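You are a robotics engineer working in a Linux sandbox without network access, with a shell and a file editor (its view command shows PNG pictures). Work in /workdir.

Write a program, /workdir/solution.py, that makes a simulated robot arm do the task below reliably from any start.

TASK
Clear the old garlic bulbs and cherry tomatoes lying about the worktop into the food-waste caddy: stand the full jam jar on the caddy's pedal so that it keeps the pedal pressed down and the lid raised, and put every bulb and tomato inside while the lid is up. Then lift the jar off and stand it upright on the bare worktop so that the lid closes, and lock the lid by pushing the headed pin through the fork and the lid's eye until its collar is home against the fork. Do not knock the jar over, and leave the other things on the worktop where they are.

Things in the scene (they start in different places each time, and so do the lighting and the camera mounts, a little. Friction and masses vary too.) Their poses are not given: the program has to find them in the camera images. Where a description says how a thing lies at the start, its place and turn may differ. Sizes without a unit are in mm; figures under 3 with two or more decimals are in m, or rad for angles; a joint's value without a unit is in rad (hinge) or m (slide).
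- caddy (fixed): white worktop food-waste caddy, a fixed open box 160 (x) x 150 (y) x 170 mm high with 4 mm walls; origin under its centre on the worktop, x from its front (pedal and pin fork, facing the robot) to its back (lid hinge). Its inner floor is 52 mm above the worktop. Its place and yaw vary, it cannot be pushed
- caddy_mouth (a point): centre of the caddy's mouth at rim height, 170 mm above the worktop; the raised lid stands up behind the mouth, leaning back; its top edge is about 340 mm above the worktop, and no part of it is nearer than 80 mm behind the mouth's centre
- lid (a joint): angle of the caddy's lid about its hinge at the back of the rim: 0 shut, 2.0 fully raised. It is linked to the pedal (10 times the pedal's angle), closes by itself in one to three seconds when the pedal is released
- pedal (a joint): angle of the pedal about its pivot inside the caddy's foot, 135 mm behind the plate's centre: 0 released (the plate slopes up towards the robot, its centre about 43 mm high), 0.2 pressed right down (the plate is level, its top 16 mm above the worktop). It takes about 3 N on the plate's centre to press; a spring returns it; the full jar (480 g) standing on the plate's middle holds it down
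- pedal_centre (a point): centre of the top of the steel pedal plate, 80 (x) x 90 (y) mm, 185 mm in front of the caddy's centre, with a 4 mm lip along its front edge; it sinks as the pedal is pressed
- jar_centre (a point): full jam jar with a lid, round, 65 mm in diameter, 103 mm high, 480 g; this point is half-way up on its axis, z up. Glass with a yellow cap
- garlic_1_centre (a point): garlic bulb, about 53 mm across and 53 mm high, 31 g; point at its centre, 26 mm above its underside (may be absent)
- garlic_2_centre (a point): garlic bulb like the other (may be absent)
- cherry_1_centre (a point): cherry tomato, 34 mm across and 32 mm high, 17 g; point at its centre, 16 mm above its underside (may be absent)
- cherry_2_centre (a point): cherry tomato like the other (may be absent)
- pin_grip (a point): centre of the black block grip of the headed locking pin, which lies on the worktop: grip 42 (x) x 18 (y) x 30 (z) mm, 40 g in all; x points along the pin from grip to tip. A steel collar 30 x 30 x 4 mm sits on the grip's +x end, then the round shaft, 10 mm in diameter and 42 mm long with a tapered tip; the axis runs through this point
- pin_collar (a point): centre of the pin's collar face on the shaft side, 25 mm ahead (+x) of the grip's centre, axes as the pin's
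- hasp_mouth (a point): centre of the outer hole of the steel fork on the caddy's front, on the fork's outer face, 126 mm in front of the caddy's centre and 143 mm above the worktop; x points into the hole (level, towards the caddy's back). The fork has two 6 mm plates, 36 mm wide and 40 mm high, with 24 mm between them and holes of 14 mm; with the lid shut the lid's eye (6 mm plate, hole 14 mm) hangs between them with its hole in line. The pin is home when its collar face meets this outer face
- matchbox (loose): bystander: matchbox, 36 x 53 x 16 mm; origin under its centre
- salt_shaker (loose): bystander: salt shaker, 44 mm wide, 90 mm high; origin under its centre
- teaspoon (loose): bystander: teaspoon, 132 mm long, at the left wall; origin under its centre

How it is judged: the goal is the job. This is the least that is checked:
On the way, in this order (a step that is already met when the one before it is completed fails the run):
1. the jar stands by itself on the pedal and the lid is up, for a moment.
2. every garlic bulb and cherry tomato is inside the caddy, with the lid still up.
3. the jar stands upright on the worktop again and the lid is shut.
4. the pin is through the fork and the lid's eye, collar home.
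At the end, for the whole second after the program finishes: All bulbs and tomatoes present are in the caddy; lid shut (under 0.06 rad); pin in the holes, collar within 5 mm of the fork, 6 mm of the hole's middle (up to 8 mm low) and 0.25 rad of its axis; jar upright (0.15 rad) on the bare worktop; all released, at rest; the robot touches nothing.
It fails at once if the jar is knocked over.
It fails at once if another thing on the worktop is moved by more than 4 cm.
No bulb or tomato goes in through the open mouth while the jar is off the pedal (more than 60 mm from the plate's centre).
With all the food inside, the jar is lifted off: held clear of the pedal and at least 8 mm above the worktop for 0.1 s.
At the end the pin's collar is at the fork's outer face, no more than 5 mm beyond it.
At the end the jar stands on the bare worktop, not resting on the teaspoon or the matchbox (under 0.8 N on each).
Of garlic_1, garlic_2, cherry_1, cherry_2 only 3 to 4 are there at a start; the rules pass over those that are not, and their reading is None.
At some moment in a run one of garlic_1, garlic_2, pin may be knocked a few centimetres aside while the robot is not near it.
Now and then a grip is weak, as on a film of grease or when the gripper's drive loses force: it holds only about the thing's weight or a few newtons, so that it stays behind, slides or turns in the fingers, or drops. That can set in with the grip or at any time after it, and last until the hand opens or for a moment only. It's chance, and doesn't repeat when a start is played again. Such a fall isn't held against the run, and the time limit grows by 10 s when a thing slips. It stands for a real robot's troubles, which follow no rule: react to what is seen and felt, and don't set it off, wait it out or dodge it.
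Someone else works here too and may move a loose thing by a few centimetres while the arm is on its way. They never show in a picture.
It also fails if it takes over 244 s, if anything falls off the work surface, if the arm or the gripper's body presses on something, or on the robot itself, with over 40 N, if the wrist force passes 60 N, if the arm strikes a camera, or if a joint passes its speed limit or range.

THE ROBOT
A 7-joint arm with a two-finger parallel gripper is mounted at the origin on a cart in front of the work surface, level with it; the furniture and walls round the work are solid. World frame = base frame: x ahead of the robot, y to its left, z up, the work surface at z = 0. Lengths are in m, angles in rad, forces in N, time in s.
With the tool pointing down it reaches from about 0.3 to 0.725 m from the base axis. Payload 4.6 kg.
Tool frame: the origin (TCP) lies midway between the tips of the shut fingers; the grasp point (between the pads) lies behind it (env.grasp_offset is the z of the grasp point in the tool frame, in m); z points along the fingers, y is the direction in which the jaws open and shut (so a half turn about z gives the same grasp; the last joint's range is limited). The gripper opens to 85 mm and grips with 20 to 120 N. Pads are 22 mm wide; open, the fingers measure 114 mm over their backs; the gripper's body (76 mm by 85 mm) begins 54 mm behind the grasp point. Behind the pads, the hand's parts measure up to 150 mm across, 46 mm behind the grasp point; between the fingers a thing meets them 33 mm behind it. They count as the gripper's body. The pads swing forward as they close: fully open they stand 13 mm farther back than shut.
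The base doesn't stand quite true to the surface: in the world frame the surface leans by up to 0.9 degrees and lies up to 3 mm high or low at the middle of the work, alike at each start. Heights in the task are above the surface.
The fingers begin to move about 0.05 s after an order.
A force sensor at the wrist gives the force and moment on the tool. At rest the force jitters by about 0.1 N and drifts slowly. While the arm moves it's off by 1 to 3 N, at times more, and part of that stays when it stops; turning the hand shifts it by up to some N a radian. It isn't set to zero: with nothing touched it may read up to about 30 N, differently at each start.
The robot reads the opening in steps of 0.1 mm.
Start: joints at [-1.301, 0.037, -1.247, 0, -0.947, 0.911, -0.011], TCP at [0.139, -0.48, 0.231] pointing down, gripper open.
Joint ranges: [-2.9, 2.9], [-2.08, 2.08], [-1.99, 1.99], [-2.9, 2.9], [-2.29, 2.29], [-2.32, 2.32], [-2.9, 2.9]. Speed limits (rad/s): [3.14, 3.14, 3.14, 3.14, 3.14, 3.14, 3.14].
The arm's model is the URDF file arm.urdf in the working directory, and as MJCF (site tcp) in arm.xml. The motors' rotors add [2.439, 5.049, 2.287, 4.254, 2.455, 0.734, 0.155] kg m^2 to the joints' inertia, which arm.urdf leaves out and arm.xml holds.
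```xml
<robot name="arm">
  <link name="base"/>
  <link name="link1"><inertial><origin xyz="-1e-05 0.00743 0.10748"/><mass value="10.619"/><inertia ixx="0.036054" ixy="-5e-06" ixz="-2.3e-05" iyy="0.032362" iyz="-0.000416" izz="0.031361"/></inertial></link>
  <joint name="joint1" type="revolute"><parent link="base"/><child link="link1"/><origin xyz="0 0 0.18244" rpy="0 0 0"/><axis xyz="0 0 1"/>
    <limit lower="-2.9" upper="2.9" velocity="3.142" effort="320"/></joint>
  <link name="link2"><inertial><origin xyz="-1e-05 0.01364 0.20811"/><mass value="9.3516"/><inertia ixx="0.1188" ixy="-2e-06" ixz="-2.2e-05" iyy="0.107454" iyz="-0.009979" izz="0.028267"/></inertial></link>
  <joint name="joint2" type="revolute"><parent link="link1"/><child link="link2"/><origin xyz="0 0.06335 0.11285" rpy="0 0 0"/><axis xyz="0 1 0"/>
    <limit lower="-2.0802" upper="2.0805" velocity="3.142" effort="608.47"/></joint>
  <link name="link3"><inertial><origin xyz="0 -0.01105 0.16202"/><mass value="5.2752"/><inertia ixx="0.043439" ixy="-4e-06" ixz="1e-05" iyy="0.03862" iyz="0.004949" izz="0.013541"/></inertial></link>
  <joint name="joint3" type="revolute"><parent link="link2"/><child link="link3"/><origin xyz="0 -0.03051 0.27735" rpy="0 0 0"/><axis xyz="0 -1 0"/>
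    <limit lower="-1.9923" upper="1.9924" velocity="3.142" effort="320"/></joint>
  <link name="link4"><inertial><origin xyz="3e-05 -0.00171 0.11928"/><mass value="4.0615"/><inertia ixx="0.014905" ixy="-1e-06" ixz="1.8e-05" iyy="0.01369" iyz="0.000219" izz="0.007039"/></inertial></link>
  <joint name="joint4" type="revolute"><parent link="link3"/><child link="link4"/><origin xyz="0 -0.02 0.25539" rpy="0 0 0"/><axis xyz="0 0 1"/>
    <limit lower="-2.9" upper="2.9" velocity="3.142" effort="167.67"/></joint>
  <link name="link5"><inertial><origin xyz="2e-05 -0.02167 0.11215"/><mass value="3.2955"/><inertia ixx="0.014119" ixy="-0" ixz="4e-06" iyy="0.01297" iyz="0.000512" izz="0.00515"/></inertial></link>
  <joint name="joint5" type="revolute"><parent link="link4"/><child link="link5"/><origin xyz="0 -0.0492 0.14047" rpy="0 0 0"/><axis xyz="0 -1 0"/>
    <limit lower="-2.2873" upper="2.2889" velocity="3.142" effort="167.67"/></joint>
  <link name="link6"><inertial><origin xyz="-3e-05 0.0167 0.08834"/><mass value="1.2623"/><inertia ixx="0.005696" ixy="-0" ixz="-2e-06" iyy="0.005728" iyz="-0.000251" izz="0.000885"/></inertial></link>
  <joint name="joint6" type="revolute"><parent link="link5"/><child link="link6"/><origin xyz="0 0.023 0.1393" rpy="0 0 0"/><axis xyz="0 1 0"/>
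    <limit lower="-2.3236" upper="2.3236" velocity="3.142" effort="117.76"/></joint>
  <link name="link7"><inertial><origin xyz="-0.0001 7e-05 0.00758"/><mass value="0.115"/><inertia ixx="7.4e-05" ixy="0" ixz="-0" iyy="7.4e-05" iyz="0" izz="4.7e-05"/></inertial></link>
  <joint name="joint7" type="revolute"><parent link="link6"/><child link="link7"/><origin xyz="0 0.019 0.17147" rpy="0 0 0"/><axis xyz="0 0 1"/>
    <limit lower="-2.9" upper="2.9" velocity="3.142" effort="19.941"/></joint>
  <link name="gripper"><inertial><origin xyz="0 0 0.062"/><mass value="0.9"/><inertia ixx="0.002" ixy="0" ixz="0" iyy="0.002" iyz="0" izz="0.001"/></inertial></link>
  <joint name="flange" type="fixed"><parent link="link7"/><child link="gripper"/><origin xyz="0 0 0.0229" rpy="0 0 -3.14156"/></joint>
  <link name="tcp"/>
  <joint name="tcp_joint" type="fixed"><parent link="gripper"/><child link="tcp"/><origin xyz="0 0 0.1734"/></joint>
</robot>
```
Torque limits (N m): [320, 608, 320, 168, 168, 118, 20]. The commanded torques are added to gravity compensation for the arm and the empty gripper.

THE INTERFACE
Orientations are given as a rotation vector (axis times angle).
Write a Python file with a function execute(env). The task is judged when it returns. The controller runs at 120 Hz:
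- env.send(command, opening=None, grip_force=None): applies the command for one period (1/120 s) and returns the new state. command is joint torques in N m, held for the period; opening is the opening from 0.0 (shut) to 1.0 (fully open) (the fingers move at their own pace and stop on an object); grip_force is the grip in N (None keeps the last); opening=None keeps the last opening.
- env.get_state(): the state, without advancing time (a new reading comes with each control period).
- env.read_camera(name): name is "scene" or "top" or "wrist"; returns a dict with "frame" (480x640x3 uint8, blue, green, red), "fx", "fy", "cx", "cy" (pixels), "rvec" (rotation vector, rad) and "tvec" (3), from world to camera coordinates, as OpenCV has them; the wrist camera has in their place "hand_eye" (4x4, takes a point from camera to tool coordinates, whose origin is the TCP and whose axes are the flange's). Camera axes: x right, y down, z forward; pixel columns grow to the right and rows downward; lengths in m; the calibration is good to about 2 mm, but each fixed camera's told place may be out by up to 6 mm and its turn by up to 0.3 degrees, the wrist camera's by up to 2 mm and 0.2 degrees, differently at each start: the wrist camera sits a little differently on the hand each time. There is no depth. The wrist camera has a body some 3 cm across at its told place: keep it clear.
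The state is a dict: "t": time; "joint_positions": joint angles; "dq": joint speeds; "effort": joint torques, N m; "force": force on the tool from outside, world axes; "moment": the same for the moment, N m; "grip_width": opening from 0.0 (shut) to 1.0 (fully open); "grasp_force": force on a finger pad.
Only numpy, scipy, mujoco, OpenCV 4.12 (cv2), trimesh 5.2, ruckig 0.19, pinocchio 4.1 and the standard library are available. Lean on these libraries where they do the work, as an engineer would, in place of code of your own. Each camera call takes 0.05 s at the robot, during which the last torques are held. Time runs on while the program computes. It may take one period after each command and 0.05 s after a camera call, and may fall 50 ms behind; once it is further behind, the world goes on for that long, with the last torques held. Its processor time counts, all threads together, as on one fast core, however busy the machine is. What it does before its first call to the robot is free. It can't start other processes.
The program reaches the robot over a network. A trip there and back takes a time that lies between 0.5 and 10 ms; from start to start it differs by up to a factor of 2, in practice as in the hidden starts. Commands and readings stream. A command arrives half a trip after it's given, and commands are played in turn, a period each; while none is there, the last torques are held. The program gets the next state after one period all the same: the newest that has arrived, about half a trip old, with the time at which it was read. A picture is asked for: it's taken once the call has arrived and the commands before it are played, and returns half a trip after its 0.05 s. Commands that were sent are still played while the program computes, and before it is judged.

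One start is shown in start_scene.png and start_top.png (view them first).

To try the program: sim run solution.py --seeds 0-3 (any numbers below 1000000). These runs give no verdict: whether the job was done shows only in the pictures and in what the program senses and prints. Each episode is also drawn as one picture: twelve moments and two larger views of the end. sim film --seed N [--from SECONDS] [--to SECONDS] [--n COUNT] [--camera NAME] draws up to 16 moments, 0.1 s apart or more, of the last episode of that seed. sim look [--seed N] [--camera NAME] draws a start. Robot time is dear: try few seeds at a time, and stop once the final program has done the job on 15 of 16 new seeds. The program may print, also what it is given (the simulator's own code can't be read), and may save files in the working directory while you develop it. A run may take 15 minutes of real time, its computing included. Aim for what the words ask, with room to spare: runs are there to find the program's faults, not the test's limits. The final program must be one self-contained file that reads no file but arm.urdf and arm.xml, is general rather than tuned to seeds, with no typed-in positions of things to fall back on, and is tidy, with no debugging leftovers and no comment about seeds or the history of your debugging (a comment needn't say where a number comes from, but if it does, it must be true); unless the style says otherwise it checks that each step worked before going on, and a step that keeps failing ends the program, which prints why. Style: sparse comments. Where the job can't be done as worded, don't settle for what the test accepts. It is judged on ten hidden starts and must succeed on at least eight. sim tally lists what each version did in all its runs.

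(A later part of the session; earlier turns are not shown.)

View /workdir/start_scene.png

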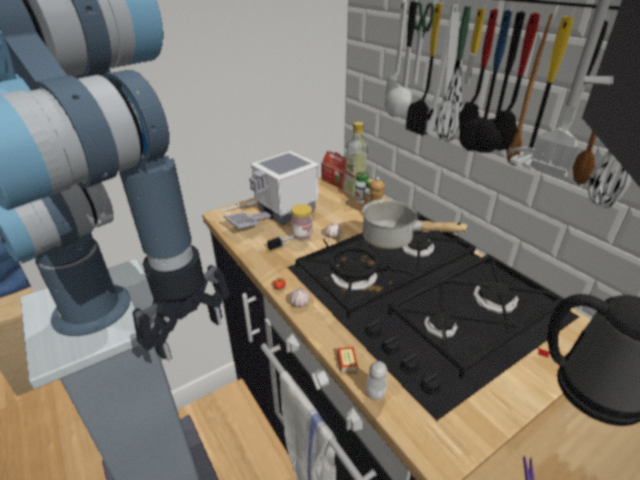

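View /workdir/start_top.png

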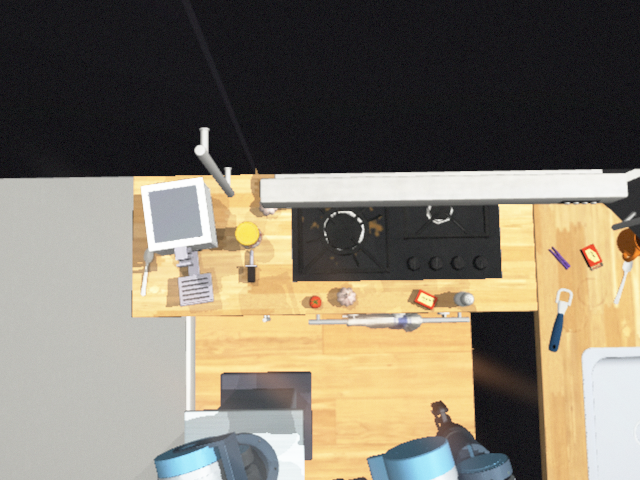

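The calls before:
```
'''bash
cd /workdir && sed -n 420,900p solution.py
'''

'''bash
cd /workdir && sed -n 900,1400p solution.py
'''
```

```text

def panel_outline():
    """Points on the lid panel's front, back and side edges, and their outward normals."""
    (x, y), along, same = PANEL_HALF, np.linspace(-0.9, 0.9, 24), np.ones(24)
    points = np.vstack([np.c_[-x * same, y * along], np.c_[x * same, y * along],
                        np.c_[x * along, -y * same], np.c_[x * along, y * same]])
    normals = np.repeat([[-1, 0, 0], [1, 0, 0], [0, -1, 0], [0, 1, 0]], 24, axis=0)
    return np.c_[points + [PANEL_X, 0], np.full(len(points), PANEL_Z)], normals


def panel_edges(view, caddy, reach):
    """Strongest edge near each panel outline point: pixel, normal, offset, visible, found."""
    points, normals = panel_outline()
    pixels = view.project(placed(caddy, points))
    tangent = view.project(placed(caddy, points + np.cross(normals, [0, 0, 1e-3]))) - pixels
    normal = tangent[:, ::-1] * [1, -1] / np.linalg.norm(tangent, axis=1)[:, None]
    steps = np.arange(-reach - 0.75, reach + 0.76, 0.25)
    samples = (pixels[:, None] + normal[:, None] * steps[:, None]).astype(np.float32)
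    profile = cv2.remap(cv2.GaussianBlur(view.frame.astype(np.float32), (0, 0), 0.8), samples, None, cv2.INTER_LINEAR)
    contrast = np.abs(profile[:, 6:] - profile[:, :-6]).mean(axis=2)
    offset = steps[3:-3][contrast.argmax(axis=1)]
    visible = cv2.remap(view.open, samples, None, cv2.INTER_NEAREST).all(axis=1)
    return pixels + normal * offset[:, None], normal, offset, visible, visible & (contrast.max(axis=1) > 3)


def panel_match(view, caddy, tolerance):
    """Share of the panel's visible outline that lies where a shut lid has it."""
    _, _, offset, visible, found = panel_edges(view, caddy, tolerance + 3)
    return (found & (np.abs(offset) <= tolerance)).sum() / max(visible.sum(), 24)


def fit_caddy(views, caddy):
    """Refine the caddy's pose together with the wrist camera's mounting error."""
    points, _ = panel_outline()
    prior = np.repeat([0.002, 0.003], 3)
    estimate = np.r_[caddy, np.zeros(6)]
    for reach in (10, 5, 3):
        edges = [panel_edges(view, estimate[:3], reach) for view in views]

        def misfit(p):
            residuals = [0.5 * p[3:] / prior]
            for view, (pixels, normal, _, _, found) in zip(views, edges):
                view.correct(p[3:])
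                residuals.append(((view.project(placed(p[:3], points)) - pixels) * normal).sum(axis=1)[found])
            return np.concatenate(residuals)

        estimate = least_squares(misfit, estimate, loss="soft_l1", f_scale=0.5, x_scale=1e-3, max_nfev=12).x
        misfit(estimate)
    return estimate[:3], estimate[3:]


def find_jar(view):
    """Centre of the standing jar's underside, from the outline of its yellow cap."""
    cap = rings((CAP_RADIUS, JAR_HEIGHT - 0.001), (CAP_RADIUS, JAR_HEIGHT - 0.012))
    kernel = np.ones((5, 5), np.uint8)
    best = (0.001, None)
    for level in (0.55, 0.4):
        yellow = cv2.morphologyEx((view.cap(level) & (view.open > 0)).astype(np.uint8), cv2.MORPH_CLOSE, kernel)
        for contour in blobs(cv2.morphologyEx(yellow, cv2.MORPH_OPEN, kernel), 1500):
            guess = view.on_plane(contour.mean(axis=0), JAR_HEIGHT) - [0, 0, JAR_HEIGHT]
            base, misfit = fit_outline(view, contour, view.open, lambda p: cap + p, guess)
            if misfit < best[0] and -0.012 < base[2] < 0.06:
                best = misfit, base
    return best[1]


def cap_row(view):
    """Picture row of the near edge of the held jar's cap."""
    return 180 + np.argmax(view.cap(0.4)[180:420, 250:290].mean(axis=1) > 0.6)


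@dataclass(eq=False)
class Food:
    kind: str
    centre: np.ndarray
    confirmed: bool = False

    @property
    def radius(self):
        return FOOD_SIZE[self.kind][0]

    def solid(self):
        return self.centre + rings(*(self.radius * heading(a) for a in np.linspace(-1.2, 1.2, 7)))

    def prism(self):
        return (*self.centre[:2], 0, self.radius, self.radius, self.radius, self.centre[2] + self.radius)


def find_food(view, visible, floor=0.0):
    """Round patches of garlic or tomato colour and size."""
    pink = ((view.redness > 0.05) & (view.redness - 0.5 * view.yellowness > 0.03)
            & (view.yellowness > -0.02) & (view.yellowness < 0.24) & (view.redness < 0.4) & (view.light > 55))
    colours = {"garlic": pink, "tomato": view.red}
    cell, corner = 0.002, (FRONT_X - 0.04, RIGHT_Y, 0)
    shape = (round((BACK_X - corner[0]) / cell), round((WALL_Y - RIGHT_Y) / cell))
    found = []
    for kind, (radius, height) in FOOD_SIZE.items():
        patch = cv2.morphologyEx((colours[kind] & visible).astype(np.uint8), cv2.MORPH_CLOSE, np.ones((5, 5), np.uint8))
        plan = view.plan(patch, corner, cell, shape, floor + height)
        distance = np.hypot(*np.mgrid[-22:23, -22:23]) * cell / radius
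        disc, ring = distance < 0.95, (distance > 1.25) & (distance < 1.65)
        score = cv2.filter2D(plan, -1, disc / disc.sum() - ring / ring.sum())
        for _ in range(4):
            row, column = np.unravel_index(score.argmax(), shape)
            if score[row, column] < 0.55:
                break
            cv2.circle(score, (int(column), int(row)), round(1.5 * radius / cell), 0, -1)
            near = cv2.circle(np.zeros(shape, np.float32), (int(column), int(row)), round(1.25 * radius / cell), 1, -1)
            moments = cv2.moments(cv2.convexHull(np.argwhere(near * plan > 0.5).astype(np.int32)))
            centre = np.array([moments["m10"], moments["m01"]]) / moments["m00"] * cell + corner[:2]
            food = Food(kind, np.r_[centre, floor + height])
            if centre[0] > FRONT_X and view.shows(food.solid(), visible) > 0.9:
                if kind == "tomato" or real_garlic(view, food):
                    found.append(food)
    return found


def real_garlic(view, food):
    """Haze on the lens tints grey things, and the black hob, nearly like garlic."""
    inside, around = food.centre + rings((0.007, 0), (0.013, 0), (0.019, 0)), food.centre + rings((0.038, 0))
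    if on_hob(food.centre, 0.01) and view.typical(view.light, inside) < 1.45 * view.typical(view.light, around):
        return False
    return 0.036 < view.typical(view.redness - 0.7 * view.yellowness, inside) < 0.12


@dataclass(eq=False)
class Pin:
    frame: np.ndarray
    on_side: bool

    @property
    def pitch(self):
        return 0.136 if self.on_side else 0.0

    @property
    def centre(self):
        return np.r_[self.frame[:2], PIN_AXIS_Z - 0.023 * self.pitch]

    def parts(self):
        y, z = (0.015, 0.009) if self.on_side else (0.009, 0.015)
        shaft = rings((0.005, PIN_COLLAR_X), (0.005, PIN_TIP_X - 0.006), (0.0025, PIN_TIP_X))[::4, ::-1]
        parts = [box((PIN_END_X, 0.021), (-y, y), (-z, z)),
                 box((0.021, PIN_COLLAR_X), (-0.015, 0.015), (-0.015, 0.015)), shaft]
        return [placed(self.frame, part @ turn([0, -self.pitch, 0]).T + [0, 0, self.centre[2]]) for part in parts]

    def solid(self):
        return np.vstack(self.parts())

    def prism(self):
        return (*placed(self.frame, [0.023, 0, 0])[:2], self.frame[2], 0.044, 0.015, 0.005, 0.03)


def find_pin(view, visible):
    """The pin, fitted to the outline of a colourless patch. Part of it may be out of sight."""
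    kernel = np.ones((3, 3), np.uint8)
    best = (0.72, None)
    for level in (0.2, 0.29):
        grey = cv2.morphologyEx((view.grey(level) & visible).astype(np.uint8), cv2.MORPH_OPEN, kernel)
        for contour in blobs(cv2.morphologyEx(grey, cv2.MORPH_CLOSE, kernel), 400):
            for score, pin in pin_fits(view, contour, visible):
                grip = placed(pin.frame, box((-0.01, 0, 0.01), (-0.004, 0.004), (0.02,)))
                shaft = placed(pin.frame, box((0.04, 0.047, 0.054), (-0.002, 0, 0.002), (0.018,)))
                score -= 0.07 * (view.typical(view.light, shaft) < 1.35 * view.typical(view.light, grip))
                if score > best[0] and view.shows(shaft, visible) > 0.3:
                    best = score, pin
        if best[0] > 0.82:
            break
    return best[1]


def pin_fits(view, contour, visible):
    """Pins that match a contour, each with the share by which the two overlap."""
    outline = np.array([view.on_plane(pixel, PIN_AXIS_Z)[:2] for pixel in cv2.convexHull(contour)[:, 0]])
    spans = np.linalg.norm(outline[:, None] - outline, axis=2)
    if not 0.045 < spans.max() < 0.11:
        return
    patch = cv2.drawContours(np.zeros_like(view.open), [contour], 0, 1, -1) > 0
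    middle = view.on_plane(np.argwhere(patch).mean(axis=0)[::-1], PIN_AXIS_Z)[:2]

    def overlap(pin):
        drawn = view.covered(pin.parts(), 0) & visible
        return np.count_nonzero(drawn & patch) / np.count_nonzero(drawn | patch)

    guesses = []
    for end in outline[list(np.unravel_index(spans.argmax(), spans.shape))]:
        axis = (middle - end) / np.linalg.norm(middle - end)
        guesses += [np.r_[end + PIN_TIP_X * axis, np.arctan2(-axis[1], -axis[0])],
                    np.r_[end - PIN_END_X * axis, np.arctan2(axis[1], axis[0])]]
    for guess in sorted(guesses, key=lambda frame: -overlap(Pin(frame, False)))[:2]:
        for on_side in (False, True):
            frame, misfit = fit_outline(view, contour, visible, lambda p: Pin(p, on_side).solid(), guess, 12)
            if misfit < 0.002:
                yield overlap(Pin(frame, on_side)) - 0.02 * on_side, Pin(frame, on_side)


def collar_edge(view):
    """Darkening, row by row, round the place where the held pin's collar meets its black grip."""
    point, rotation = view.hand
    corners = point + box((0.021,), (-0.006, 0.006), (-PIN_BITE - 0.015,)) @ rotation.T
    (left, row), (right, _) = np.sort(view.project(corners), axis=0).round().astype(int)
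    profile = np.log(view.light[row - 25:row + 26, left:right].mean(axis=1) + 4)
    return profile[:-2] - profile[2:]


def edge_moved(before, after):
    row = 12 + before[12:-12].argmax()
    return before[row] > 0.2 and after.max() > 0.3 and after[row - 2:row + 3].max() < 0.3 * after.max()


def hand_spheres(width):
    """Spheres (x, y, z, radius) in the tool frame that cover the hand at an opening."""
    half = width / 2
    finger = [(x, half + 0.007, z, 0.008) for x in (-0.004, 0.004) for z in (-0.012, -0.025, -0.038)]
    finger += [(0, half + 0.01, -0.052, 0.014)]
    finger += [(x, 0.047 + 0.3 * half, z, 0.015) for x in (-0.006, 0.006) for z in (-0.072, -0.095)]
    spheres = finger + [(x, -y, z, r) for x, y, z, r in finger]
    spheres += [(x, y, -0.085, 0.014) for x, y, _ in rings((0.03, 0))[::4]]
    spheres += [(0, 0, z, 0.044 if z > -0.2 else 0.05) for z in np.arange(-0.115, -0.38, -0.04)]
    return np.array(spheres + [(0.08, 0.016, -0.144, 0.025)])


HELD_JAR = np.array([(x, y, z, 0.006) for x, y, z in
                     rings(*((0.027, JAR_GRIP_Z - h) for h in (0.006, 0.05, 0.097)))[::2]] + [(0, 0, 0.045, 0.012)])
HELD_FOOD = np.array([(0, 0, -0.018, 0.028)])
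HELD_PIN = np.array([(x, 0, -PIN_BITE, r) for x, r in ((-0.012, 0.016), (0.02, 0.018), (0.045, 0.006), (0.062, 0.006))])


class Scene:
    """What has been seen on the worktop, and the room left round it."""

    CELL = 0.004

    def __init__(self, caddy):
        self.caddy = caddy
        self.jar, self.pin, self.food = None, None, []
        self.lid = []
        x, y = np.mgrid[FRONT_X:BACK_X:self.CELL, RIGHT_Y:WALL_Y:self.CELL]
        self.wood = ~on_hob((x, y), 0.006) & (x > FRONT_X + 0.009) & (y < WALL_Y - 0.005)
        self.clutter = self.wood.copy()
        self.clutter_distance = np.zeros(x.shape, np.float32)

    def at_caddy(self, point):
        return placed(self.caddy, point)

    def jar_on_pedal(self, tolerance):
        return self.jar is not None and np.linalg.norm((self.jar - self.at_caddy(JAR_SEAT))[:2]) < tolerance

    def caddy_prisms(self, parts):
        return [(*self.at_caddy([x, y, 0])[:2], self.caddy[2], *size) for x, y, _, *size in parts]

    def update(self, view):
        """Take in a picture; returns the jar, the pin and the food that it shows."""
        jar = find_jar(view)
        if jar is not None:
            self.jar = jar
        solids = []
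        for part in [CADDY_BODY, CADDY_FORK] + CADDY_PEDAL:
            x, _, _, half_x, half_y, _, top = part
            bottom = HASP[2] - 0.023 if part is CADDY_FORK else 0.0
            solids.append(self.at_caddy(box((x - half_x, x + half_x), (-half_y, half_y), (bottom, top))))
        if self.lid:
            solids.append(self.at_caddy([(x, y, z) for x, z in ((0.08, 0.17), (0.095, 0.17), (0.155, 0.34))
                                         for y in (-0.078, 0.078)]))
        jars = [] if self.jar is None else [self.jar + rings((JAR_RADIUS, 0), (JAR_RADIUS, JAR_HEIGHT))]
        visible = (view.open > 0) & ~view.covered(solids + jars)

        food = find_food(view, visible)
        for new in food:
            same = [old for old in self.food if old.kind == new.kind and np.linalg.norm(new.centre - old.centre) < 0.05]
            self.food = [old for old in self.food if old not in same]
            # The jam and its label can pass for food in a single picture.
            new.confirmed = bool(same) or new.centre[1] < HOB_Y
        self.food = food + [old for old in self.food if view.shows(old.solid(), visible) < 0.98]
        on_food = view.covered([item.solid() for item in food], 5)

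        bare = view.covered([box((FRONT_X + 0.004, BACK_X), (HOB_Y + 0.007, WALL_Y - 0.005), (0,)),
                             box((FRONT_X + 0.004, HOB_X - 0.006), (RIGHT_Y, 0), (0,))], 0)
        pin = find_pin(view, visible & bare & ~on_food)
        self.pin = pin or self.pin

        known = on_food | view.covered([pin.solid()] if pin else [], 5)
        grid = ((FRONT_X, RIGHT_Y, 0), self.CELL, self.wood.shape, 0)
        red = cv2.dilate(view.red.astype(np.uint8), np.ones((5, 5), np.uint8)) > 0
        stuff = view.plan((view.grey(0.17) | red) & ~known, *grid) > 0.5
        stuff = cv2.morphologyEx(stuff.astype(np.uint8), cv2.MORPH_OPEN, np.ones((2, 2), np.uint8)) > 0
        seen = (view.plan(visible, *grid) > 0.99) & self.wood
        self.clutter[seen] = stuff[seen]
        self.clutter_distance = cv2.distanceTransform((~self.clutter).astype(np.uint8), cv2.DIST_L2, 5) * self.CELL
        return jar, pin, food

    def prisms(self, without=()):
        things = [thing.prism() for thing in self.food + [self.pin] if thing and thing not in without]
        if self.jar is not None and "jar" not in without:
            things.append((*self.jar[:2], 0, JAR_RADIUS, JAR_RADIUS, JAR_RADIUS, self.jar[2] + JAR_HEIGHT))
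        parts = [CADDY_BODY, CADDY_FORK] + self.lid + ([] if "pedal" in without else CADDY_PEDAL)
        return np.array(FURNITURE + self.caddy_prisms(parts) + things)

    def clearance(self, poses, spheres, without=()):
        """Least gap between the spheres, carried through the poses, and everything known.

        Low things may be met by a guarded finger. Overlapping a tall one gives a gap below COLLISION.
        """
        centres = np.vstack([pose[:3] + spheres[:, :3] @ hand_rotation(pose).T for pose in poses])
        radii = np.tile(spheres[:, 3], len(poses))
        x, y, yaw, half_x, half_y, corner, top = self.prisms(without).T
        dx, dy = centres[:, :1] - x, centres[:, 1:2] - y
        a = np.abs(dx * np.cos(yaw) + dy * np.sin(yaw)) - half_x + corner
        b = np.abs(dy * np.cos(yaw) - dx * np.sin(yaw)) - half_y + corner
        beside = np.hypot(np.maximum(a, 0), np.maximum(b, 0)) + np.minimum(np.maximum(a, b), 0) - corner
        cells = (centres[:, :2] - [FRONT_X, RIGHT_Y]) / self.CELL
        beside = np.c_[beside, map_coordinates(self.clutter_distance, cells.T, order=1, cval=1.0)]
        top = np.r_[top, 0.035]
        above = centres[:, 2:] - top
        gaps = np.hypot(np.maximum(beside, 0), np.maximum(above, 0)) + np.minimum(np.maximum(beside, above), 0)
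        gaps = (gaps - radii[:, None]).min(axis=0)
        tall = gaps[top > 0.06].min()
        return COLLISION + tall if tall < 0 else min(tall, max(gaps.min(), gaps.min() / 3))


def along_path(waypoints):
    poses = []
    for a, b in itertools.pairwise(waypoints):
        steps = int(max(np.linalg.norm((b - a)[:3]) / 0.015, np.abs(b - a)[3:].max() / 0.15))
        poses.extend(np.linspace(a, b, steps + 2))
    return poses


class Job:
    def __init__(self, env):
        self.env, self.arm = env, Arm(env)
        self.correction = np.zeros(6)
        self.scene = None
        self.load = None          # spheres of the thing in the hand
        self.held_width = self.held_force = 0.0
        self.weak_ticks = 0
        self.picked_at = None
        self.blocked_grasps = []
        self.food_total = self.food_inside = self.vain_searches = 0

    def run(self):
        self.persist("finding the caddy", self.survey)
        self.persist("standing the jar on the pedal", self.open_lid)
        while self.persist("clearing the food", self.clear_next_food, tries=6):
            pass
        self.persist("taking the jar off the pedal", self.shut_lid)
        self.persist("locking the lid", self.lock)

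    def persist(self, name, step, tries=5):
        for _ in range(tries):
            try:
                return step()
            except Setback as setback:
                reason = f"{name}: {setback}"
                print(f"{self.arm.state['t']:.1f} s, {reason}")
                self.recover()
        raise GiveUp(f"{reason} ({tries} tries)")

    def recover(self):
        """Put down whatever is still in the hand, get clear and take a fresh look."""
        arm, had_jar = self.arm, self.load is HELD_JAR
        self.held_force = 0.0
        if self.load is not None and not self.lost_grip():
            try:
                self.put_down()
            except Setback as setback:
                print(f"while putting it down: {setback}")
        if self.load is not None:
            self.food_inside += self.food_over_mouth(0.07)
            self.let_go()
        elif arm.opening == 0:
            arm.fingers(arm.width + 0.025)
        if arm.pose[2] < 0.05:
            arm.move(backed_off(arm.pose, 0.04), 0.1, force=35)
        arm.move(overhead(arm.pose), 0.2, force=35)
        arm.fingers(STROKE)
        if had_jar:
            self.scene.jar = None
        if self.scene:
            self.look()

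    def put_down(self):
        """Set the load, which may have slid down in the fingers, on the nearest safe place."""
        here, scene = self.arm.pose, self.scene
        if np.linalg.norm((here - self.picked_at)[:2]) < 0.01 and here[2] < self.picked_at[2] + 0.08:
            self.set_down(self.picked_at, 0.04)
        elif self.food_over_mouth(0.045):
            self.food_inside += 1
            self.let_go()
        elif self.load is HELD_JAR:
            spot = jar_grasp(scene.at_caddy(JAR_SEAT), here[3], pitch_of(self.picked_at))
            if np.linalg.norm((here - spot)[:2]) > 0.05:
                spot = self.nearest_room(np.r_[here[:2], JAR_GRIP_Z, spot[3:]], 0.008)
            if np.linalg.norm((here - spot)[:2]) > 0.015:
                self.carry_jar(spot, 0.025)
            self.go(at_height(spot, self.arm.pose[2]))
            self.set_down(spot, 0.04)
        else:
            spot = self.nearest_room(hand_pose([*here[:2], 0.008], 0.0 if self.load is HELD_PIN else here[3]), 0.012)
            self.travel(spot + 0.05 * UP)
            self.set_down(spot, 0.04)

    def nearest_room(self, pose, gap, extra=()):
        """The pose, shifted to the nearest bare place where hand and load (and extra poses) have this much room."""
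        self.arm.rest(0.1)
        places = [pose[:2]] + list(np.mgrid[FRONT_X + 0.05:0.7:0.02, -0.4:0.15:0.02].reshape(2, -1).T)
        hand = hand_spheres(self.arm.width + 0.025)
        without = ("jar",) if self.load is HELD_JAR else ()
        places.sort(key=lambda place: np.linalg.norm(place - pose[:2]))
        for least, place in itertools.product((gap, gap / 3), places):
            poses = np.array([pose, *extra]) + np.r_[place - pose[:2], 0, 0, 0, 0]
            if (place[0] > FRONT_X + 0.04 and not on_hob(place, 0.02) and all(map(reachable, poses))
                    and self.scene.clearance(poses[:1], self.load, without) > least
                    and self.scene.clearance(poses, hand, without) > least):
                return poses[0]
        raise Setback("there is no bare place to put it")

    # Looking

    def picture(self):
        self.arm.rest()
        picture = self.env.read_camera("wrist")
        self.arm.state = self.env.get_state()
        return View(picture, self.arm.hand(), self.correction)

    def look(self):
        return self.scene.update(self.picture())

    def search(self, found, poses):
        for pose in poses:
            self.travel(np.array(pose, float))
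            if found(*self.look()):
                return True
        return False

    def survey(self):
        views = []
        for pose in SWEEP + [CADDY_VIEW]:
            self.go(np.array(pose))
            views.append(self.picture())
        caddy, _ = fit_caddy(views[-1:], spot_caddy(views[-1]))
        # Views with the hand turned both ways reveal how the camera sits on it.
        for yaw in (-1.3, 1.5):
            point = caddy[:2] - 0.03 * heading(yaw) - [0.03, 0]
            self.go(np.array([point[0], min(point[1], WALL_Y - 0.14), 0.245, yaw, 0.15, 0.03]))
            views.append(self.picture())
        for view in views:
            view.correct(np.zeros(6))
        caddy, correction = fit_caddy(views[-4:], caddy)
        if min(panel_match(view, caddy, 1.5) for view in views[-3:]) < 0.6:
            raise Setback("the lid's outline does not fit the pictures")
        self.scene, self.correction = Scene(caddy), correction
        for view in views:
            view.correct(correction)
        self.scene.jar = next((jar for jar in map(find_jar, views[1:]) if jar is not None), None)
        for view in views[-3:] + views[:-3]:
            self.scene.update(view)
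        kinds = [food.kind for food in self.scene.food if food.confirmed]
        self.food_total = max(FEWEST_PIECES, sum(min(kinds.count(kind), 2) for kind in FOOD_SIZE))

    # Moving

    def lost_grip(self):
        return self.load is not None and self.arm.width < self.held_width - 0.008

    def slipping(self):
        weak = self.load is not None and self.arm.state["grasp_force"] < 0.8 * self.held_force
        self.weak_ticks = self.weak_ticks + 1 if weak else 0
        return self.weak_ticks > 3 or self.lost_grip()

    def go(self, pose, speed=0.35, force=18.0):
        start_force, self.weak_ticks = self.arm.force.copy(), 0
        if not self.arm.move(pose, speed, force, self.slipping):
            if self.lost_grip():
                raise Setback("it slipped out of the fingers")
            if self.weak_ticks > 3:
                raise Setback("the grip went weak")
            self.arm.unload(start_force)
            raise Setback("the hand bumped into something")

    def spheres(self):
        hand = hand_spheres(self.arm.width)
```

```text
        hand = hand_spheres(self.arm.width)
        return hand if self.load is None else np.vstack([hand, self.load])

    def roomy_path(self, start, paths, without=()):
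        """The first of the paths that has room, or else the roomiest."""
        spheres = self.spheres()
        enough = min(0.02, self.scene.clearance([start, paths[0][-1]], spheres, without) - 0.003)
        best = (-np.inf, None)
        for path in paths:
            gap = self.scene.clearance(along_path([start] + path), spheres, without)
            if gap > best[0]:
                best = gap, path
            if gap >= enough:
                break
        return best[1]

    def travel(self, goal):
        start = self.arm.pose
        rise, fall = overhead(start), overhead(goal)
        paths = [[rise, fall, goal]]
        if np.linalg.norm((goal - start)[:2]) < 0.05 and abs(goal[3] - start[3]) < 0.6:
            paths.insert(0, [goal])
        elif self.load is not None and start[2] > max(goal[2], 0.1):
            paths.insert(0, [at_height(goal, start[2]), goal])
        for x, y in ((0.56, -0.05), (0.5, 0.0), (0.45, -0.05)):
            via = np.r_[x, y, TRAVEL_Z + 0.01, (rise + fall)[3:] / 2]
            paths.append([rise, via, fall, goal])
            paths.append([rise, np.r_[via[:3], rise[3:]], np.r_[via[:3], fall[3:]], fall, goal])
        self.arm.rest(0.1)
        for pose in self.roomy_path(start, paths):
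            self.go(pose, 0.35 if self.load is None else 0.25)

    def best_pose(self, candidates, gap, roomy=0.02):
        """The reachable candidate with room to spare and the least leaning and turning."""
        def effort(pose):
            again = sum(np.linalg.norm((pose - old)[:2]) < 0.02 and abs(np.sin(pose[3] - old[3])) < 0.35
                        for old in self.blocked_grasps)
            return 0.015 * np.linalg.norm(pose[4:]) + 0.0015 * abs(pose[3] - self.arm.pose[3]) + 0.03 * again

        self.arm.rest(0.0)
        best = (-np.inf, None)
        for pose in sorted(filter(reachable, candidates), key=effort):
            if roomy - effort(pose) <= best[0]:
                break
            score = min(gap(pose), roomy) - effort(pose)
            if score > best[0]:
                best = score, pose
        if best[0] < COLLISION:
            raise Setback("the hand cannot get at it")
        return best[1]

    def yaws(self, point):
        low, high = yaw_range(point)
        return np.r_[np.linspace(low + 0.03, high - 0.03, 28), self.arm.pose[3]]

    def grasp_gap(self, pose, width, without):
        hover = backed_off(pose, HOVER)
        return min(self.scene.clearance(np.linspace(pose, hover, 4), hand_spheres(width), without),
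                   self.scene.clearance(np.linspace(hover, overhead(hover), 6), hand_spheres(STROKE), without))

    def home_in(self, plan, refind):
        """Hover over the planned grasp and look again, until the thing stays where it was seen."""
        grasp = plan()
        for looks in range(4):
            self.travel(backed_off(grasp, HOVER))
            if not refind(*self.look()):
                self.travel(overhead(self.arm.pose))
                if not refind(*self.look()):
                    return None
            previous, grasp = grasp, plan()
            shift = np.linalg.norm((backed_off(grasp, 0.012) - backed_off(previous, 0.012))[:2])
            if shift < 0.008 and (looks > 0 or np.abs(grasp - previous)[3:].max() < 0.25):
                self.travel(backed_off(grasp, HOVER))
                return grasp
        return None

    def grip(self, grasp, opening, force, widths, load, shortfall=0.003):
        arm = self.arm
        arm.fingers(opening)
        start_force = arm.force.copy()
        if not arm.move(grasp, 0.05, force=6.0):
            arm.unload(start_force)
            if arm.pose[2] > grasp[2] + shortfall:
                self.blocked_grasps.append(grasp)
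                raise Setback("a finger landed on something")
            grasp = arm.pose + 0.002 * UP
            arm.move(grasp)
        arm.fingers(0)
        arm.squeeze(force)
        if not widths[0] < arm.width < widths[1]:
            self.blocked_grasps.append(grasp)
            raise Setback(f"the fingers closed to {arm.width * 1000:.0f} mm")
        if arm.state["grasp_force"] < 0.75 * force:
            raise Setback("the grip is weak")
        arm.unload(start_force, 5.0)
        self.load, self.picked_at = load, grasp
        self.held_width, self.held_force = arm.width, arm.state["grasp_force"]

    def set_down(self, pose, careful_from=0.012):
        """Lower the load until something carries it, and let go."""
        arm = self.arm
        start_force = arm.force.copy()
        if arm.move(at_height(pose, min(pose[2] + careful_from, arm.pose[2])), 0.035, 10.0, self.lost_grip):
            start_force = arm.steady_force()
            arm.move(pose - 0.006 * UP, 0.015, 8.0, self.lost_grip)
        if self.lost_grip():
            raise Setback("it slipped out of the fingers")
        arm.unload(start_force, 7.0)
        self.let_go()

    def let_go(self):
        self.load = None
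        self.arm.fingers(self.held_width + 0.025)

    # The jar

    def locate_jar(self):
        if self.scene.jar is None and not self.search(lambda jar, pin, food: jar is not None, SWEEP[1:] + WIDE_SWEEP):
            raise Setback("the jar is not seen standing anywhere")

    def jar_pose(self, base, pitches):
        return self.best_pose([jar_grasp(base, yaw, pitch) for yaw in self.yaws(base) for pitch in pitches],
                              lambda pose: self.grasp_gap(pose, STROKE, ("jar", "pedal")) - 0.05 * abs(pitch_of(pose)))

    def move_jar(self, destination):
        """Stand the jar at destination(), and look where it has ended up."""
        scene = self.scene

        def plan():
            level = JAR_SEAT[2] if scene.jar_on_pedal(0.04) else 0.0
            base = np.r_[scene.jar[:2], level if scene.jar[2] < level + 0.008 else scene.jar[2]]
            return self.jar_pose(base, (0, 0.2, -0.2))

        grasp = self.home_in(plan, lambda jar, pin, food: jar is not None)
        if grasp is None:
            scene.jar = None
            raise Setback("the jar is not where it was")
        base = destination()
        goal = self.jar_pose(base, (pitch_of(grasp),))
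        self.grip(grasp, STROKE, 55, (0.055, 0.072), HELD_JAR)
        gripped_row = cap_row(self.picture())
        self.go(at_height(grasp, JAR_GRIP_Z + JAR_CARRY_Z), 0.12)
        if abs(cap_row(self.picture()) - gripped_row) > 7:
            raise Setback("the jar has slid in the fingers")
        self.carry_jar(goal)
        self.set_down(goal)
        scene.jar = base
        self.go(backed_off(goal, HOVER), 0.15)
        if self.look()[0] is None:
            self.go(overhead(goal))
            scene.jar = self.look()[0]
            self.locate_jar()

    def carry_jar(self, goal, extra_height=0.0):
        height = JAR_GRIP_Z + JAR_CARRY_Z + extra_height
        start, goal = at_height(self.arm.pose, height), at_height(goal, height)
        paths = [[goal]]
        for x, y in ((-0.15, -0.09), (-0.15, -0.14), (-0.18, -0.1), (-0.18, -0.17)):
            for yaw in ((start[3] + goal[3]) / 2, start[3], goal[3]):
                paths.append([hand_pose(self.scene.at_caddy([x, y, height]), yaw, pitch_of(goal)), goal])
        for pose in [start] + self.roomy_path(start, paths, ("jar", "pedal")):
            self.go(pose, 0.14)

    def pedal_is_down(self):
        return self.scene.jar_on_pedal(0.015) and abs(self.scene.jar[2] - JAR_SEAT[2]) < 0.007

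    def open_lid(self):
        scene = self.scene
        self.locate_jar()
        scene.lid = LID_SWING
        if not self.pedal_is_down():
            self.move_jar(lambda: scene.at_caddy(JAR_SEAT))
        if not self.pedal_is_down():
            raise Setback("the jar does not stand on the pressed pedal")
        scene.lid = LID_RAISED

    def jar_spot(self):
        """A bare place near the pedal that leaves the hand room at the jar and at the pin."""
        scene = self.scene
        best = (-np.inf, None)
        for x, y in itertools.product(np.arange(FRONT_X + 0.06, 0.68, 0.015), np.arange(HOB_Y + 0.04, 0.1, 0.015)):
            base = np.array([x, y, 0])
            gap = scene.clearance([hand_pose([x, y, JAR_GRIP_Z], 0)], HELD_JAR, ("jar",))
            from_caddy = (scene.caddy[:2] - base[:2]) @ heading(scene.caddy[2] + np.pi / 2)
            from_pin = np.linalg.norm(base - scene.pin.centre) if scene.pin else 1.0
            score = (3 * min(gap, 0.025) + min(from_caddy, 0.16) / 2 + min(from_pin, 0.14) / 2
                     - np.linalg.norm(base - scene.at_caddy(JAR_SEAT)) / 20)
            if gap > 0.004 and score > best[0]:
                best = score, base
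        if best[1] is None:
            raise Setback("there is no bare place for the jar")
        return best[1]

    def jar_is_parked(self):
        jar = self.scene.jar
        return not self.scene.jar_on_pedal(0.09) and abs(jar[2]) < 0.007 and not on_hob(jar, JAR_RADIUS)

    def shut_lid(self):
        scene = self.scene
        self.locate_jar()
        scene.lid = LID_SWING
        if not self.jar_is_parked():
            self.move_jar(self.jar_spot)
        if not self.jar_is_parked():
            raise Setback("the jar does not stand on the worktop")
        self.travel(np.r_[scene.at_caddy([-0.14, -0.015, 0.26]), scene.caddy[2], 0.45, 0.1])
        if not any(panel_match(self.picture(), scene.caddy, 2) > 0.7 for _ in range(10)):
            raise Setback("the lid has not shut")
        scene.lid = []
        self.look()

    # The food

    def clear_next_food(self):
        """Put one piece into the caddy. False once the worktop is seen to be clear."""
        scene = self.scene
        if scene.lid is not LID_RAISED:
            self.open_lid()
        if scene.food or self.search(lambda *_: scene.food, SWEEP[::-1]):
            self.pick_food()
            self.drop_food()
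            return True
        if self.food_inside < self.food_total:
            if self.search(lambda *_: scene.food, WIDE_SWEEP):
                return True
            self.travel(self.over_mouth())
            self.count_food()
        if self.food_inside < self.food_total:
            self.vain_searches += 1
            failure = Setback if self.vain_searches < 2 else GiveUp
            raise failure(f"{self.food_total - self.food_inside} of {self.food_total} pieces of food cannot be found")
        return False

    def pick_food(self):
        scene = self.scene
        # Bulbs by the front edge go first, then whatever is nearest the caddy.
        target = min(scene.food, key=lambda food: (not (food.kind == "garlic" and food.centre[0] < HOB_X),
                                                   np.linalg.norm(food.centre[:2] - scene.caddy[:2])))
        opening = min(2 * target.radius + 0.028, STROKE)

        def plan():
            candidates = []
            for yaw, pitch in itertools.product(self.yaws(target.centre), (0, 0.2, -0.2, 0.4, -0.4)):
                depth = min(0.018, (target.centre[2] - 0.004 - PAD_HALF * abs(pitch)) / np.cos(pitch))
                candidates.append(backed_off(hand_pose(target.centre, yaw, pitch), -depth))
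            return self.best_pose(candidates, lambda pose: self.grasp_gap(pose, opening, (target,)), 0.015)

        def refind(jar, pin, food):
            nonlocal target
            alike = [item for item in food if item.kind == target.kind]
            if alike:
                target = min(alike, key=lambda item: np.linalg.norm(item.centre - target.centre))
            return bool(alike)

        grasp = self.home_in(plan, refind)
        scene.food = [food for food in scene.food if food is not target]
        if grasp is None:
            raise Setback(f"the {target.kind} is not where it was")
        self.grip(grasp, opening, 35, (1.3 * target.radius, 2.5 * target.radius), HELD_FOOD,
                  0.045 if on_hob(target.centre, 0.02) else 0.008)
        if pitch_of(grasp):
            self.go(backed_off(grasp, 0.05), 0.15)

    def over_mouth(self):
        point = self.scene.at_caddy([-0.015, 0, TRAVEL_Z])
        outward, spheres = point[:2] / np.linalg.norm(point[:2]), self.spheres()
        return self.best_pose([np.r_[point, yaw, 0.25 * outward] for yaw in self.yaws(point)],
                              lambda pose: self.scene.clearance([pose], spheres))

    def drop_food(self):
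        scene = self.scene
        above = self.over_mouth()
        self.travel(above)
        if panel_match(self.picture(), scene.caddy, 4) > 0.5:
            scene.lid, scene.jar = LID_SWING, None
            raise Setback("the lid is down")
        self.go(above - 0.05 * UP, 0.15, force=10)
        self.food_inside += 1
        self.let_go()
        self.go(above)
        self.arm.fingers(STROKE)
        self.count_food()

    def food_over_mouth(self, radius):
        return (self.load is HELD_FOOD and self.scene.lid is LID_RAISED
                and np.linalg.norm(self.arm.pose[:2] - self.scene.caddy[:2]) < radius)

    def count_food(self):
        """Pieces that fell in by themselves show up only here."""
        view = self.picture()
        mouth = view.covered([self.scene.at_caddy(box((-0.076, 0.076), (-0.071, 0.071), (0.17,)))], 0)
        self.food_inside = max(self.food_inside, len(find_food(view, mouth & (view.open > 0), CADDY_FLOOR_Z)))

    # The pin

    def pin_grasps(self):
        """(pose, openings) to choose from. The first is square with the camera ahead, as locking needs it."""
        pin = self.scene.pin

        def yaw(offset):
            return np.clip((pin.frame[2] + offset + np.pi) % (2 * np.pi) - np.pi, *yaw_range(pin.centre))

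        openings = (0.056, 0.046) if pin.on_side else (0.056, 0.046, 0.034)
        poses = [hand_pose(pin.centre, yaw(offset), lean + np.cos(offset) * pin.pitch)
                 for offset in (0, np.pi) for lean in (0, 0.2, 0.4, -0.2)]
        grasps = [(backed_off(pose, -PIN_BITE), openings) for pose in poses]
        if not pin.on_side:
            # End to end, over the shaft: this needs no room beside the pin.
            grasps += [(hand_pose(placed(pin.frame, [0.002, 0, 0.02]), yaw(offset)), (0.06,))
                       for offset in (np.pi / 2, -np.pi / 2)]
        return grasps

    def pin_gap(self, grasp, openings, without=()):
        """Room at the grasp, and the opening that gives it."""
        gaps = {width: self.grasp_gap(grasp, width, (self.scene.pin,) + without) for width in openings}
        width = max(gaps, key=lambda width: min(gaps[width], 0.005))
        return gaps[width], width

    def pin_is_free(self, without=()):
        scene = self.scene
        grasp, openings = self.pin_grasps()[0]
        lift = np.linspace(grasp + 0.06 * UP, grasp + 0.13 * UP, 3)
        blocked = any(np.allclose(grasp[:4], old[:4], atol=[0.005, 0.005, 0.005, 0.2]) for old in self.blocked_grasps)
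        return (reachable(grasp) and not blocked and self.pin_gap(grasp, openings, without)[0] > -0.0005
                and scene.clearance(lift, HELD_PIN, (scene.pin,) + without) > 0.002)

    def pick_pin(self):
        """Grip the pin. False if there was no room to grip it squarely and it was only moved into the open."""
        scene = self.scene

        def gap(grasp):
            return self.pin_gap(*next(choice for choice in self.pin_grasps() if np.allclose(choice[0], grasp)))

        def plan():
            grasps = [grasp for grasp, _ in self.pin_grasps()]
            return grasps[0] if self.pin_is_free() else self.best_pose(grasps, lambda grasp: 5 * gap(grasp)[0], 0.025)

        if scene.pin is None and not self.search(lambda jar, pin, food: pin, SWEEP[1:] + SWEEP[:1] + WIDE_SWEEP):
            raise Setback("the pin is not seen anywhere")
        if not self.pin_is_free() and self.pin_is_free(("jar",)):
            self.move_jar(self.jar_spot)
        grasp = self.home_in(plan, lambda jar, pin, food: pin)
        if grasp is None:
            scene.pin = None
            raise Setback("the pin is not where it was")
        pin, free, opening, square = scene.pin, self.pin_is_free(), gap(grasp)[1], self.pin_grasps()[0][0]
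        scene.pin = None
        self.grip(grasp, opening, 60, (0.011, 0.033 if free else 0.05), HELD_PIN)
        if not free:
            self.pull_out(pin, grasp, square)
        return free

    def pull_out(self, pin, grasp, square):
        """Draw the gripped pin clear and lay it where the square grasp has room."""
        scene = self.scene
        self.go(grasp + 0.004 * UP, 0.03)
        shifts = [np.r_[0.025 * heading(angle), 0, 0, 0, 0] for angle in np.arange(8) * np.pi / 4]
        shift = max(shifts, key=lambda shift: scene.clearance([square + shift, square + shift + 0.06 * UP], HELD_PIN))
        self.go(self.arm.pose + shift, 0.04, force=10)
        spot = grasp + self.nearest_room(square, 0.015, [grasp]) - square
        self.travel(spot + 0.02 * UP)
        self.set_down(spot)
        scene.pin = Pin(pin.frame + np.r_[(spot - grasp)[:2], 0], pin.on_side)
        self.go(backed_off(spot, HOVER), 0.15)
        self.arm.fingers(STROKE)

    def lock(self):
        scene, arm = self.scene, self.arm
        inward = np.r_[heading(scene.caddy[2]), 0]
        hasp = scene.at_caddy(HASP)

        def before_hasp(distance):
            return hand_pose(hasp - distance * inward - [0, 0, PIN_BITE], scene.caddy[2])

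        def short_of(distance):
            return (hasp - arm.hand()[0]) @ inward - distance

        if not (self.pick_pin() or self.pick_pin()):
            raise Setback("there is no room to grip the pin squarely")
        gripped_edge = collar_edge(self.picture())
        ready = before_hasp(PIN_TIP_X + 0.008)
        lifted = at_height(arm.pose, ready[2])
        paths = [[lifted, before_hasp(PIN_TIP_X + 0.03), ready], [overhead(lifted), overhead(ready), ready]]
        for pose in self.roomy_path(arm.pose, paths):
            self.go(pose, 0.25)
        if edge_moved(gripped_edge, collar_edge(self.picture())):
            raise Setback("the pin has shifted in the fingers")
        arm.push(inward, PIN_TIP_X - PIN_COLLAR_X + 0.014)
        short = short_of(PIN_COLLAR_X)
        if short > 0.006:
            arm.move(arm.pose - np.r_[inward * (0.052 - short), 0, 0, 0], 0.03, force=35)
            raise Setback(f"the pin stopped {short * 1000:.0f} mm short")
        self.let_go()

        # The shut fingertips seat the released pin, and measure where its end is.
        seated = PIN_COLLAR_X - PIN_END_X + PAD_HALF
        self.go(before_hasp(seated + 0.025), 0.1)
        arm.fingers(0)
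        touched = arm.push(inward, 0.032)
        short = short_of(seated)
        arm.move(before_hasp(seated + 0.025), 0.05, force=35)
        self.go(overhead(arm.pose))
        if not touched or abs(short) > 0.0045:
            raise Setback("the pin is not home")


def execute(env):
    job = Job(env)
    try:
        job.run()
        print("Done: the food is in the caddy and the lid is locked.")
    except GiveUp as reason:
        print(f"Stopped, {reason}")
    job.arm.rest(0.5)
```

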